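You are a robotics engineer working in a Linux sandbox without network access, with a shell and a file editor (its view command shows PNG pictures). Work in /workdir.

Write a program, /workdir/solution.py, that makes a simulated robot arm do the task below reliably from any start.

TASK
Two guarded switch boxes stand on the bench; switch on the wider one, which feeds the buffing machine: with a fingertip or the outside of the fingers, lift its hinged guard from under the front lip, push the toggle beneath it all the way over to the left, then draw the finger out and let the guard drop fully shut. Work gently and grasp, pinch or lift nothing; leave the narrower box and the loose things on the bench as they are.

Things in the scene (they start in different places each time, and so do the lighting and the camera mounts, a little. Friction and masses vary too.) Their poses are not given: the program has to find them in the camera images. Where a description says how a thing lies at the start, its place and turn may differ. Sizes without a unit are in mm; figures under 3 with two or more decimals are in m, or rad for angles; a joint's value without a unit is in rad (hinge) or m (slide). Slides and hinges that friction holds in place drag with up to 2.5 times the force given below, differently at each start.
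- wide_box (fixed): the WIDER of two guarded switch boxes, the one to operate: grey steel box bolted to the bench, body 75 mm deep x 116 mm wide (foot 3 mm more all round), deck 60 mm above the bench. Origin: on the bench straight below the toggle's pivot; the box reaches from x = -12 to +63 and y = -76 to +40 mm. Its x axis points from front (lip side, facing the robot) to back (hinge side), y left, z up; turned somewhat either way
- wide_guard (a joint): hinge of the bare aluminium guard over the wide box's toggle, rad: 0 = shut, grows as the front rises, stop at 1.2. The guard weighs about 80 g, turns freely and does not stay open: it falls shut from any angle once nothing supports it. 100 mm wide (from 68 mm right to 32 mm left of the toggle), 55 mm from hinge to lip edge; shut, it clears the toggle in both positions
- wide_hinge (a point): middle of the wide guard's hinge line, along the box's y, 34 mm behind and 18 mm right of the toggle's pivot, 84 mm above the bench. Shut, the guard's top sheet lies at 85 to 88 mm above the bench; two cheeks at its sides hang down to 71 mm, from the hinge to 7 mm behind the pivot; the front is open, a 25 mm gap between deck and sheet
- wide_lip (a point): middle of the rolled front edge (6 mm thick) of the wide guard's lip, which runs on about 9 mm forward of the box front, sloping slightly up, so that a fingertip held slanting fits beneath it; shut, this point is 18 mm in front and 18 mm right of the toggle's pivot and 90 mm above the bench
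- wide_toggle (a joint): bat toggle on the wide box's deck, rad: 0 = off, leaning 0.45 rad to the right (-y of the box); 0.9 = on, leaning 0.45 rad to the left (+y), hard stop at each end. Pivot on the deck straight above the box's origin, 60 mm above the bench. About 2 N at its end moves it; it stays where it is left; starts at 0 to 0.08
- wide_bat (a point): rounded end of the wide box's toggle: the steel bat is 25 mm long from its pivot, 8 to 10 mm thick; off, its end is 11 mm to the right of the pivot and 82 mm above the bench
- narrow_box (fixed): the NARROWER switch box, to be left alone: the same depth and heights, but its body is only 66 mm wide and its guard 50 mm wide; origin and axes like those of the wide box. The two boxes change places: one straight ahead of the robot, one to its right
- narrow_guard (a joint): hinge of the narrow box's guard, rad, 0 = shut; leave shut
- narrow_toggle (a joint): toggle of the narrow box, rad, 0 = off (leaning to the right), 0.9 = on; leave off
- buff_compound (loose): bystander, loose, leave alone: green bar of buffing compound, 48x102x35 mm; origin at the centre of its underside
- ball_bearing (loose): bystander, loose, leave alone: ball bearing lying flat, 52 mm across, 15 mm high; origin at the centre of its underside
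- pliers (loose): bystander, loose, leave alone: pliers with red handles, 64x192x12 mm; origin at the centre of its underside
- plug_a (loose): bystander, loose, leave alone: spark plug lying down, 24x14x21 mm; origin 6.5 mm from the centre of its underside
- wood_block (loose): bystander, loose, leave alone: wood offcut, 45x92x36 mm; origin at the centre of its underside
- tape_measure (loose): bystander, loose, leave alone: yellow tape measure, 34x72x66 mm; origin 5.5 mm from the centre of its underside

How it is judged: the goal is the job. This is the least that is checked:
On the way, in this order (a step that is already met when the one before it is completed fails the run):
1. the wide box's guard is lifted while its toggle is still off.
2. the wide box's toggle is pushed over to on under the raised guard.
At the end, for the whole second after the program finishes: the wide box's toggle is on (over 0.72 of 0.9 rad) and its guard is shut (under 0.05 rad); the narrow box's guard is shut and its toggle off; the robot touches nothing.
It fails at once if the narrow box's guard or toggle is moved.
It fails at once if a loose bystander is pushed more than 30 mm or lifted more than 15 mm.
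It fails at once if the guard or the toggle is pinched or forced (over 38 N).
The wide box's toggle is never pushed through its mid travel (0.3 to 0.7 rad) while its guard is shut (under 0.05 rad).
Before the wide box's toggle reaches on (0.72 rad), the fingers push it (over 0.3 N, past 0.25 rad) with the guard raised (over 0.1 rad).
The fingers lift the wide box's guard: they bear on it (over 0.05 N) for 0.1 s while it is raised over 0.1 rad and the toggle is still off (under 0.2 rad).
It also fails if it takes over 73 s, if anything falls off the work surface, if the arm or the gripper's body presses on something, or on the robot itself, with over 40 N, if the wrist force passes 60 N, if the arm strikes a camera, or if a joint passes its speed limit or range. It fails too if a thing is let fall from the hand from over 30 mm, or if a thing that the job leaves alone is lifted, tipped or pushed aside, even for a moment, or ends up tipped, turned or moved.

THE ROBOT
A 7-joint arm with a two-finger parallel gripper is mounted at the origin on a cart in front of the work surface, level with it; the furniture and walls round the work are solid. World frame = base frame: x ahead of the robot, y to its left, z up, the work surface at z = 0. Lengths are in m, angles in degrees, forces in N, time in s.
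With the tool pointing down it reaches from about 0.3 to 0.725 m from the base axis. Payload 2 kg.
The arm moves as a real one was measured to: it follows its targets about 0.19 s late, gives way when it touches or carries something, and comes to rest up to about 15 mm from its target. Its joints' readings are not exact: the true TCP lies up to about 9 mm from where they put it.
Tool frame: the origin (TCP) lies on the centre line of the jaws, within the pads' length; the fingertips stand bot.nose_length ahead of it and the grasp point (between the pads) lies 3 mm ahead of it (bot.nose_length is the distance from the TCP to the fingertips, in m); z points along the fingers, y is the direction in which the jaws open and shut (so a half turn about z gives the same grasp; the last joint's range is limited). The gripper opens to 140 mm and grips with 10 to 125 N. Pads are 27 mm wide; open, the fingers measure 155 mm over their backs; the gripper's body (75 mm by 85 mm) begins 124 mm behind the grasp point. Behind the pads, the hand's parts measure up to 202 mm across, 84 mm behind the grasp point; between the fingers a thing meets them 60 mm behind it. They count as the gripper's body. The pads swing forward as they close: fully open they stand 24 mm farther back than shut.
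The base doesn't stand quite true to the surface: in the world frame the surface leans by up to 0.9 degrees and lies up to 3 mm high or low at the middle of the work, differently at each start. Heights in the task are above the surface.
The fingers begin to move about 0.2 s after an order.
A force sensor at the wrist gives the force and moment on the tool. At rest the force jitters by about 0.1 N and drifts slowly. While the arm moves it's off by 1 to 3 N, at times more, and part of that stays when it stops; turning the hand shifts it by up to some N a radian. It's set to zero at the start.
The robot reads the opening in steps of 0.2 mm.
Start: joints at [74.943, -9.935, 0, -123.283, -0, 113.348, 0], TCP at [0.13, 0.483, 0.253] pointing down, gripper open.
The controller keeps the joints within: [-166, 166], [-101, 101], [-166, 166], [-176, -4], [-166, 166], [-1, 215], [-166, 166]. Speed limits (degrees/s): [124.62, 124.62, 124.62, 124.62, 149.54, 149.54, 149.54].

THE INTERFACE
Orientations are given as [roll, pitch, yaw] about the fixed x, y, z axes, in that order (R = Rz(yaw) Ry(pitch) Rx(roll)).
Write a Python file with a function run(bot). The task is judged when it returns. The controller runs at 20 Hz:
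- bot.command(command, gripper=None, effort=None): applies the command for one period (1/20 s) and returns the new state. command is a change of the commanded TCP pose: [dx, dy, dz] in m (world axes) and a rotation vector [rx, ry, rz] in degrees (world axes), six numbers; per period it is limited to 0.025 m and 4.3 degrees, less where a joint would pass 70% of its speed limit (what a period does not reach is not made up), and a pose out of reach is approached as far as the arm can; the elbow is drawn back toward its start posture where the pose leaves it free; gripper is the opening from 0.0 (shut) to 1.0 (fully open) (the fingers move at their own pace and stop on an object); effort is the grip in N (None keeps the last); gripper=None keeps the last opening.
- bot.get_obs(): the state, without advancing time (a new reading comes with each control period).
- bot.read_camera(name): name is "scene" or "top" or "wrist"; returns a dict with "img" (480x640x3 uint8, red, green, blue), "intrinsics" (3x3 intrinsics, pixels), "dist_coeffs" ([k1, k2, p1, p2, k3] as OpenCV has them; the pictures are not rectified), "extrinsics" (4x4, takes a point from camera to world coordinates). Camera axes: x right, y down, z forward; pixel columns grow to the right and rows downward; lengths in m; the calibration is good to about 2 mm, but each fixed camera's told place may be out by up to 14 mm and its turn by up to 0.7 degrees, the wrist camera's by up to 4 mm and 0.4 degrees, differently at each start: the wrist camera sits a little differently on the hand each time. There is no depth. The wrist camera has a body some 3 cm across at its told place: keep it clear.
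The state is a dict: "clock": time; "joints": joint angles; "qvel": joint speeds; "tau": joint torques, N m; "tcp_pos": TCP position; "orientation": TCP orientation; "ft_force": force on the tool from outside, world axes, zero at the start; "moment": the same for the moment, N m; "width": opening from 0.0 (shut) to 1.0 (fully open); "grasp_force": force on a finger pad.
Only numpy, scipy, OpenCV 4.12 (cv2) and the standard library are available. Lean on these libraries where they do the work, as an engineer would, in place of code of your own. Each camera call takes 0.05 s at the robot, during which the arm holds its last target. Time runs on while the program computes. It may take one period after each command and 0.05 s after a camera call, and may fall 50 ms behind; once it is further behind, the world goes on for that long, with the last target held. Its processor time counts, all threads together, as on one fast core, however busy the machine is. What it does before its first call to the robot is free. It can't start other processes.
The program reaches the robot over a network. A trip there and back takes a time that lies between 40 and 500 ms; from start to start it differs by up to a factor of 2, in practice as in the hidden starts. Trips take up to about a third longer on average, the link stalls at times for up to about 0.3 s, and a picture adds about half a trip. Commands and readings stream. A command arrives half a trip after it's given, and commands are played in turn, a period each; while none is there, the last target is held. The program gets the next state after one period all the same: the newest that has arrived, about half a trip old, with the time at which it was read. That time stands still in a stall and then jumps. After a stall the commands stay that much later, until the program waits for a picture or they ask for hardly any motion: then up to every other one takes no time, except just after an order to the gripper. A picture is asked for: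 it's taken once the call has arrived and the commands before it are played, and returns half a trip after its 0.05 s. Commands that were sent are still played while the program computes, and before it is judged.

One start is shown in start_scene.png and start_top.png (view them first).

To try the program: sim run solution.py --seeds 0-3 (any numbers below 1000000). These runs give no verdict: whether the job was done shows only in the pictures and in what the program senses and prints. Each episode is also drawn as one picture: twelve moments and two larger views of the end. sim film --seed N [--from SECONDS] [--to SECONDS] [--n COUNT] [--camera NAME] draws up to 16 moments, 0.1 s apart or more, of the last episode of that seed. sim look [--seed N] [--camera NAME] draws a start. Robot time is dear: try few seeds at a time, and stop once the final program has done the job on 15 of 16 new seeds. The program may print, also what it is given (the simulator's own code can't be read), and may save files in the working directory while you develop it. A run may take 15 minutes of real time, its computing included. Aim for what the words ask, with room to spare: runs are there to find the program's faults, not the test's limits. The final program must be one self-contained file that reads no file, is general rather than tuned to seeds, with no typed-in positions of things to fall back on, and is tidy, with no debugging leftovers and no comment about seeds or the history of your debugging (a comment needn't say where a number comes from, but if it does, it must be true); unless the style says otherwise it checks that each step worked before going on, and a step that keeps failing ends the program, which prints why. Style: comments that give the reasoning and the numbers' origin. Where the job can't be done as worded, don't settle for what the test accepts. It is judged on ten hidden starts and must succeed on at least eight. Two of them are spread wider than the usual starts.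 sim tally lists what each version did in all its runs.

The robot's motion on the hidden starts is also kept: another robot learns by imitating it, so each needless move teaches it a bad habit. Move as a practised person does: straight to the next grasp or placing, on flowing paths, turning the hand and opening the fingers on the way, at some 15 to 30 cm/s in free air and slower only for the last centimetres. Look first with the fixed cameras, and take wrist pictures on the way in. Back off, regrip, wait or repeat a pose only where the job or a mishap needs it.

View /workdir/start_scene.png

View /workdir/start_top.png

```bash
cd /workdir; ls -la; sim --help; sim run --help; sim film --help; sim look --help; nproc; python3 -c "import cv2,scipy,numpy;print(cv2.__version__,scipy.__version__,numpy.__version__)"; pip list 2>/dev/null
```

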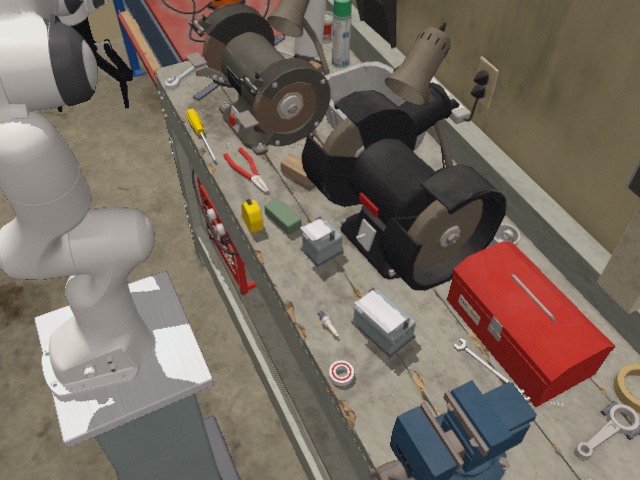

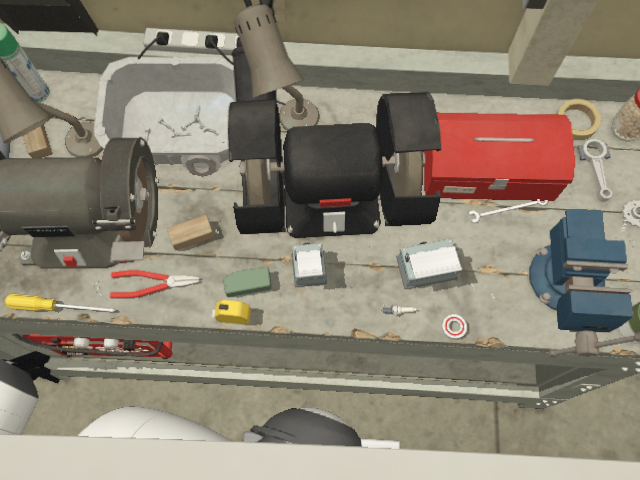

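```text
total 892
drwxr-xr-x  3 agent agent   4096 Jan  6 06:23 .
drwxr-xr-x 23 root  root    4096 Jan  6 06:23 ..
drwxr-xr-x  2 agent agent   4096 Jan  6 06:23 pics
-rw-r--r--  1 agent agent 485456 Jan  1  1970 start_scene.png
-rw-r--r--  1 agent agent 413076 Jan  1  1970 start_top.png
usage: sim [-h] {run,look,film,tally} ...

positional arguments:
  {run,look,film,tally}

options:
  -h, --help            show this help message and exit
usage: sim run [-h] [--seeds SEEDS] [--film] program

positional arguments:
  program

options:
  -h, --help     show this help message and exit
  --seeds SEEDS
  --film
usage: sim film [-h] [--seed SEED] [--from START] [--to STOP] [--n N]
                [--camera CAMERA]

options:
  -h, --help       show this help message and exit
  --seed SEED
  --from START
  --to STOP
  --n N
  --camera CAMERA
usage: sim look [-h] [--seed SEED] [--camera CAMERA]

options:
  -h, --help       show this help message and exit
  --seed SEED
  --camera CAMERA
4
4.12.0 1.16.1 2.3.5
```

```bash
cd /workdir; mkdir -p d; cat > grab.py <<'E'
import numpy as np, cv2, pickle, time, os
def run(bot):
    o=bot.get_obs(); print(o, bot.nose_length, [a for a in dir(bot) if not a.startswith('_')])
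    out={'obs':o}
    for n in ('top','scene','wrist'):
        c=bot.read_camera(n); out[n]=c
        print(n,c['intrinsics'],c['dist_coeffs'],c['extrinsics'],bot.get_obs()['clock'], list(c.keys()))
    pickle.dump(out,open('/workdir/d/g_%d.pkl'%(time.time()*1000),'wb'))
E
time sim run grab.py --seeds 0-1; ls d pics; sim look --seed 0 --camera wrist
```

```text
seed 0: ran (2.91 s)
  peaks (forces smoothed over 0.04 s; joint_speed as a share of its limit): {'wrist_N': 0.11, 'joint_speed': 0.0}
  printed:
    {'clock': 0.0, 'joints': array([ 7.49424784e+01, -9.98429920e+00, -2.96143377e-03, -1.23230309e+02,
            1.67618329e-06,  1.13361324e+02,  7.77292414e-04]), 'qvel': array([-0.17300199, -0.09806014, -0.16703437, -0.05495905,  0.0407115 ,
            0.28104823,  0.02874472]), 'tau': array([-5.86598252e-02, -2.55302877e+01, -2.42800555e-01,  2.36228715e+01,
            6.50360156e-01,  2.47851595e+00, -8.61607951e-03]), 'tcp_pos': array([0.1300513 , 0.48332092, 0.25407523]), 'orientation': array([-1.79999483e+02, -1.15313913e-01,  7.49387829e+01]), 'ft_force': array([0., 0., 0.]), 'moment': array([-0.00152784, -0.00098826, -0.00229811]), 'grasp_force': 0.0, 'width': 1.0003214285714286} 0.022 ['PlanningError', 'command', 'get_obs', 'nose_length', 'read_camera']
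    top [[658.52619343   0.         324.4113555 ]
     [  0.         658.52619343 244.85791224]
     [  0.           0.           1.        ]] [0.06449997 0.         0.         0.         0.        ] [[ 0.029677   -0.94673556  0.32064163  0.07558798]
     [-0.99953297 -0.02576889  0.01642588 -0.00435423]
     [-0.00728839 -0.32097935 -0.94705815  1.40827965]
     [ 0.          0.          0.          1.        ]] 0.3667 ['img', 'intrinsics', 'dist_coeffs', 'extrinsics']
    scene [[624.85051981   0.         325.03147977]
     [  0.         624.85051981 240.01699916]
     [  0.           0.           1.        ]] [0.05561316 0.         0.         0.         0.        ] [[ 0.88509613 -0.36860259  0.28414253  0.08090974]
     [-0.46429683 -0.65715286  0.59378327 -0.86017215]
     [-0.03214498 -0.65748175 -0.75278447  1.17304495]
     [ 0.          0.          0.          1.        ]] 0.9 ['img', 'intrinsics', 'dist_coeffs', 'extrinsics']
    wrist [[507.92418355   0.         316.21540134]
     [  0.         507.92418355 235.4117628 ]
     [  0.           0.           1.        ]] [-0.14235243  0.          0.          0.          0.        ] [[-9.65504256e-01  2.55062411e-01  5.23898568e-02  1.22374477e-01]
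     [ 2.60386601e-01  9.45301227e-01  1.96480045e-01  4.14905775e-01]
     [ 5.90478129e-04  2.03343936e-01 -9.79107193e-01  4.55956715e-01]
     [ 0.00000000e+00  0.00000000e+00  0.00000000e+00  1.00000000e+00]] 1.4 ['img', 'intrinsics', 'dist_coeffs', 'extrinsics']
seed 1: ran (2.95 s)
  peaks (forces smoothed over 0.04 s; joint_speed as a share of its limit): {'wrist_N': 0.07, 'joint_speed': 0.0}
  printed:
    {'clock': 0.0, 'joints': array([ 7.49429736e+01, -9.98331044e+00, -4.31431326e-04, -1.23230932e+02,
            1.34214468e-04,  1.13362696e+02, -1.97836600e-04]), 'qvel': array([-0.14659687,  0.01855336,  0.18430294,  0.18416999,  0.1057775 ,
            0.12367948,  0.0743717 ]), 'tau': array([-3.19341453e-01, -2.51750165e+01, -5.44574009e-01,  2.36949841e+01,
            6.49817671e-01,  2.51042303e+00, -6.82738104e-03]), 'tcp_pos': array([0.13002664, 0.48332974, 0.25406357]), 'orientation': array([-1.79999802e+02, -1.15074494e-01,  7.49426932e+01]), 'ft_force': array([0., 0., 0.]), 'moment': array([ 0.0022678 , -0.00518863,  0.00153511]), 'grasp_force': 0.0, 'width': 1.0003214285714286} 0.022 ['PlanningError', 'command', 'get_obs', 'nose_length', 'read_camera']
    top [[658.52619343   0.         324.4113555 ]
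     [  0.         658.52619343 244.85791224]
     [  0.           0.           1.        ]] [0.06449997 0.         0.         0.         0.        ] [[-1.00143065e-02 -9.57535040e-01  2.88142952e-01  8.24575326e-02]
     [-9.99856713e-01  1.35216083e-02  1.01843272e-02  8.79667380e-04]
     [-1.36480063e-02 -2.87999676e-01 -9.57533247e-01  1.39997782e+00]
     [ 0.00000000e+00  0.00000000e+00  0.00000000e+00  1.00000000e+00]] 0.375 ['img', 'intrinsics', 'dist_coeffs', 'extrinsics']
    scene [[624.85051981   0.         325.03147977]
     [  0.         624.85051981 240.01699916]
     [  0.           0.           1.        ]] [0.05561316 0.         0.         0.         0.        ] [[ 0.889522   -0.35388585  0.28899032  0.11483303]
     [-0.45670183 -0.67042837  0.58476426 -0.8286623 ]
     [-0.01319248 -0.65214308 -0.75798111  1.17799282]
     [ 0.          0.          0.          1.        ]] 0.825 ['img', 'intrinsics', 'dist_coeffs', 'extrinsics']
    wrist [[507.92418355   0.         316.21540134]
     [  0.         507.92418355 235.4117628 ]
     [  0.           0.           1.        ]] [-0.14235243  0.          0.          0.          0.        ] [[-9.65518680e-01  2.55008684e-01  5.23855869e-02  1.22350072e-01]
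     [ 2.60333135e-01  9.45317930e-01  1.96470530e-01  4.14913951e-01]
     [ 5.80656660e-04  2.03333671e-01 -9.79109331e-01  4.55953329e-01]
     [ 0.00000000e+00  0.00000000e+00  0.00000000e+00  1.00000000e+00]] 1.4667 ['img', 'intrinsics', 'dist_coeffs', 'extrinsics']
2 run
d:
g_1799216636636.pkl
g_1799216637441.pkl

pics:
picture: /workdir/pics/look_1.png

real	0m28.423s
user	0m0.048s
sys	0m0.022s
```

```bash
cd /workdir; for s in 2 3 4 5 6 7; do sim look --seed $s --camera top; done; sim look --seed 2; ls -la pics; python3 -c "
import cv2,glob
for f in sorted(glob.glob('pics/*')): print(f,cv2.imread(f).shape)"
```

View /workdir/pics/look_1.png

```text
picture: /workdir/pics/look_2.png
picture: /workdir/pics/look_3.png
picture: /workdir/pics/look_4.png
picture: /workdir/pics/look_5.png
picture: /workdir/pics/look_6.png
picture: /workdir/pics/look_7.png
picture: /workdir/pics/look_8.png
total 3428
drwxr-xr-x 2 agent agent   4096 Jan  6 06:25 .
drwxr-xr-x 4 agent agent   4096 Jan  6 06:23 ..
-rw-r--r-- 1 agent agent 478847 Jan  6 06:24 look_1.png
-rw-r--r-- 1 agent agent 418970 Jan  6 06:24 look_2.png
-rw-r--r-- 1 agent agent 418916 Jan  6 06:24 look_3.png
-rw-r--r-- 1 agent agent 419659 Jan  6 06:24 look_4.png
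-rw-r--r-- 1 agent agent 421888 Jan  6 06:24 look_5.png
-rw-r--r-- 1 agent agent 416945 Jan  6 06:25 look_6.png
-rw-r--r-- 1 agent agent 431246 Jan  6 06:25 look_7.png
-rw-r--r-- 1 agent agent 481479 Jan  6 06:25 look_8.png
pics/look_1.png (480, 640, 3)
pics/look_2.png (480, 640, 3)
pics/look_3.png (480, 640, 3)
pics/look_4.png (480, 640, 3)
pics/look_5.png (480, 640, 3)
pics/look_6.png (480, 640, 3)
pics/look_7.png (480, 640, 3)
pics/look_8.png (480, 640, 3)
```

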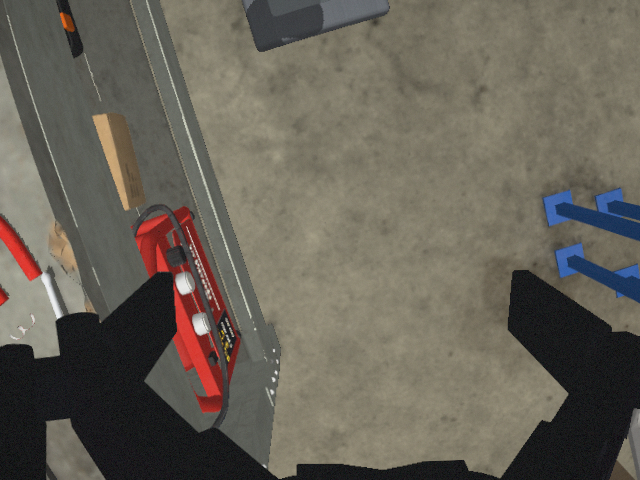

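```bash
cd /workdir; python3 -c "
import cv2,numpy as np
t=[cv2.resize(cv2.imread('pics/look_%d.png'%i)[190:360,220:540],None,fx=2.5,fy=2.5,interpolation=cv2.INTER_CUBIC) for i in range(2,8)]
cv2.imwrite('d/m.png',np.vstack([np.hstack(t[i:i+2]) for i in (0,2,4)]))
a=cv2.imread('start_scene.png')[190:380,280:450];b=cv2.imread('pics/look_8.png')[190:380,280:450]
cv2.imwrite('d/m2.png',cv2.resize(np.hstack([a,b]),None,fx=4.5,fy=4.5,interpolation=cv2.INTER_CUBIC))"
```

View /workdir/d/m.png

View /workdir/d/m2.png

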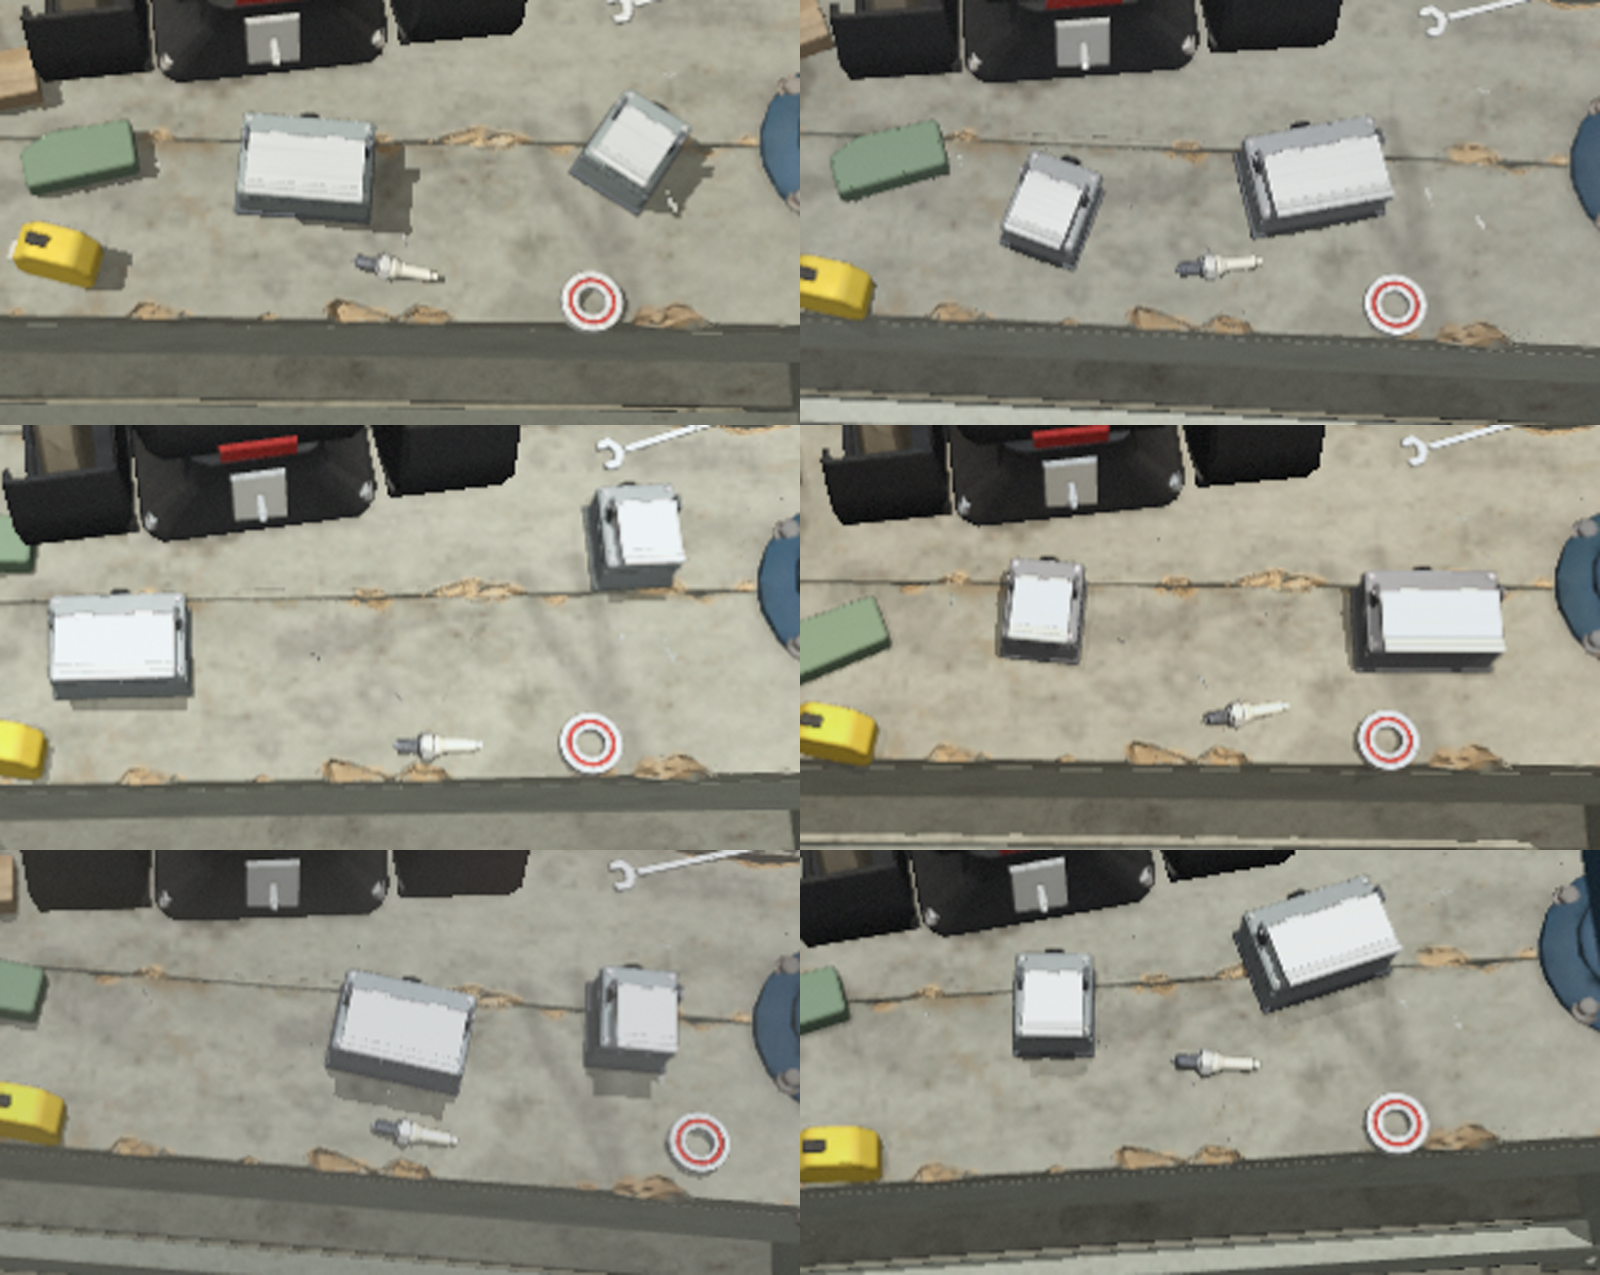

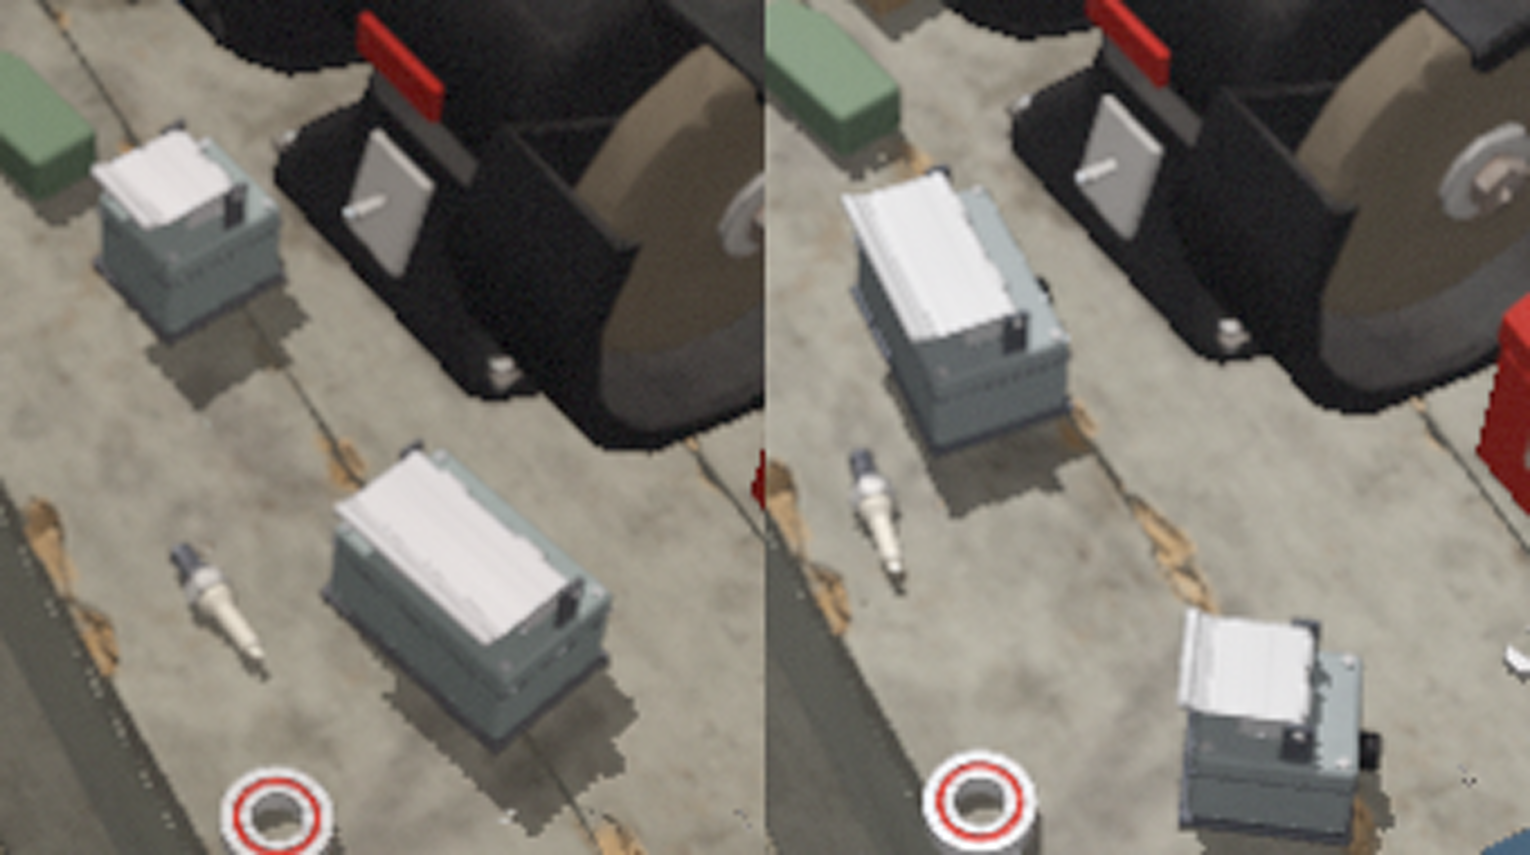

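```bash
cd /workdir; cat > kin.py <<'E'
import numpy as np
from scipy.spatial.transform import Rotation as Ro
DH=[(0,.333,0),(0,0,-90),(0,.316,90),(.0825,0,90),(-.0825,.384,-90),(0,0,90),(.088,0,90)]
def frames(q):
    T=np.eye(4);o=[]
    for (a,d,al),t in zip(DH,np.radians(q)):
        al=np.radians(al);c,s,ca,sa=np.cos(t),np.sin(t),np.cos(al),np.sin(al)
        T=T@np.array([[c,-s,0,a],[s*ca,c*ca,-sa,-d*sa],[s*sa,c*sa,ca,d*ca],[0,0,0,1]]);o.append(T)
    return o
E
cat > t1.py <<'E'
from kin import *
import pickle,glob,cv2
from scipy.optimize import least_squares
d=pickle.load(open(sorted(glob.glob('d/g_*'))[0],'rb'));o=d['obs']
F=frames(o['joints'])[-1];T=np.eye(4);T[:3,:3]=Ro.from_euler('xyz',o['orientation'],degrees=True).as_matrix();T[:3,3]=o['tcp_pos']
X=np.linalg.inv(F)@T;print(X.round(4));print((np.linalg.inv(T)@d['wrist']['extrinsics']).round(4))
c=d['top'];E=np.linalg.inv(c['extrinsics'])
xs=np.arange(.9,.2,-.001);ys=np.arange(.7,-.7,-.001);Y,Xx=np.meshgrid(ys,xs)
P=np.c_[Xx.ravel(),Y.ravel(),np.full(Y.size,.0)]
uv=cv2.projectPoints(P,cv2.Rodrigues(E[:3,:3])[0],E[:3,3],c['intrinsics'],c['dist_coeffs'])[0].reshape(*Y.shape,2).astype('f4')
im=cv2.remap(c['img'],uv,None,cv2.INTER_CUBIC)[...,::-1].copy()
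for i in range(0,700,100): cv2.line(im,(0,i),(1400,i),(0,255,255));cv2.putText(im,'%.1f'%xs[i],(0,i-2),0,.5,(0,0,255))
for i in range(0,1400,100): cv2.line(im,(i,0),(i,700),(0,255,255));cv2.putText(im,'%.1f'%ys[i],(i,690),0,.5,(0,0,255))
cv2.imwrite('d/m.png',im)
for sl in (25,35,45):
  for p,yaw in (((.42,0,.08),0),((.38,0,.11),0),((.38,0,.11),25),((.42,-.25,.08),20),((.42,-.25,.08),-35),((.5,-.25,.08),0)):
    R=Ro.from_euler('z',yaw,degrees=True)*Ro.from_euler('y',-(90-sl),degrees=True)*Ro.from_euler('x',180,degrees=True)
    q0=np.array([0,-10,0,-150,0,180,0.])
    def r(q):
        A=frames(q)[-1]@X
        return np.r_[(A[:3,3]-p)*1000,(Ro.from_matrix(A[:3,:3])*R.inv()).as_rotvec()*500,(q-q0)*.01]
    s=least_squares(r,q0,bounds=([-166,-101,-166,-176,-166,-1,-166],[166,101,166,-4,166,215,166]))
    print(sl,p,yaw,s.x.round(),np.abs(s.fun[:6]).max().round(1),frames(s.x)[5][:3,3].round(3))
E
python3 t1.py
```

View /workdir/d/m.png

```text
[[ 1.      0.      0.      0.    ]
 [-0.      1.     -0.     -0.    ]
 [-0.      0.      1.      0.3289]
 [ 0.      0.      0.      1.    ]]
[[ 6.000e-04  9.795e-01  2.014e-01 -6.770e-02]
 [-1.000e+00  7.000e-04 -5.000e-04  1.040e-02]
 [-6.000e-04 -2.014e-01  9.795e-01 -2.020e-01]
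 [ 0.000e+00  0.000e+00  0.000e+00  1.000e+00]]
25 (0.42, 0, 0.08) 0 [  -0.  -12.    0. -176.   -0.  215.    0.] 123.7 [ 0.2   -0.     0.312]
25 (0.38, 0, 0.11) 0 [  -0.  -13.    0. -176.   -0.  215.    0.] 133.5 [ 0.2   -0.     0.316]
25 (0.38, 0, 0.11) 25 [  62.  -44. -145. -176.  -86.  215.  -36.] 14.4 [ 0.063 -0.114  0.18 ]
25 (0.42, -0.25, 0.08) 20 [  60.  -58. -135. -128. -134.  215.   30.] 0.0 [ 0.125 -0.405  0.15 ]
25 (0.42, -0.25, 0.08) -35 [ -74.  -95.  130. -176.    0.  215.  123.] 72.7 [ 0.161 -0.029  0.215]
25 (0.5, -0.25, 0.08) 0 [  58.  -66. -121. -160.  -25.  214.  -68.] 0.0 [ 0.188 -0.169  0.189]
35 (0.42, 0, 0.08) 0 [  -0.   -7.    0. -176.   -0.  215.    0.] 79.5 [ 0.198 -0.     0.295]
35 (0.38, 0, 0.11) 0 [  -0.   -8.    0. -176.   -0.  215.    0.] 117.7 [ 0.198 -0.     0.298]
35 (0.38, 0, 0.11) 25 [  57.  -24. -124. -176.  -85.  215.  -12.] 18.9 [ 0.094 -0.148  0.234]
35 (0.42, -0.25, 0.08) 20 [  68.  -43. -139. -131. -126.  215.   32.] 0.0 [ 0.143 -0.401  0.208]
35 (0.42, -0.25, 0.08) -35 [ -94.  -22.   76. -176.    0.  215.   27.] 55.2 [ 0.181 -0.079  0.294]
35 (0.5, -0.25, 0.08) 0 [  62.  -51. -113. -161.  -12.  210.  -60.] 0.0 [ 0.206 -0.174  0.233]
45 (0.42, 0, 0.08) 0 [   0.   -2.   -0. -176.    0.  215.   -0.] 55.8 [0.194 0.    0.278]
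45 (0.38, 0, 0.11) 0 [   0.   -3.   -0. -176.    0.  215.   -0.] 98.0 [0.194 0.    0.28 ]
45 (0.38, 0, 0.11) 25 [  30.  -44.  -39. -176.  106.  182. -142.] 0.0 [ 0.19  -0.028  0.391]
45 (0.42, -0.25, 0.08) 20 [  35.  -50.  -99. -158.  -21.  168.  -69.] 0.0 [ 0.152 -0.26   0.29 ]
45 (0.42, -0.25, 0.08) -35 [-109.   -9.   83. -174.    0.  215.   12.] 17.5 [ 0.181 -0.098  0.28 ]
45 (0.5, -0.25, 0.08) 0 [  64.  -36. -107. -159.   -5.  200.  -50.] 0.0 [ 0.228 -0.182  0.273]
```

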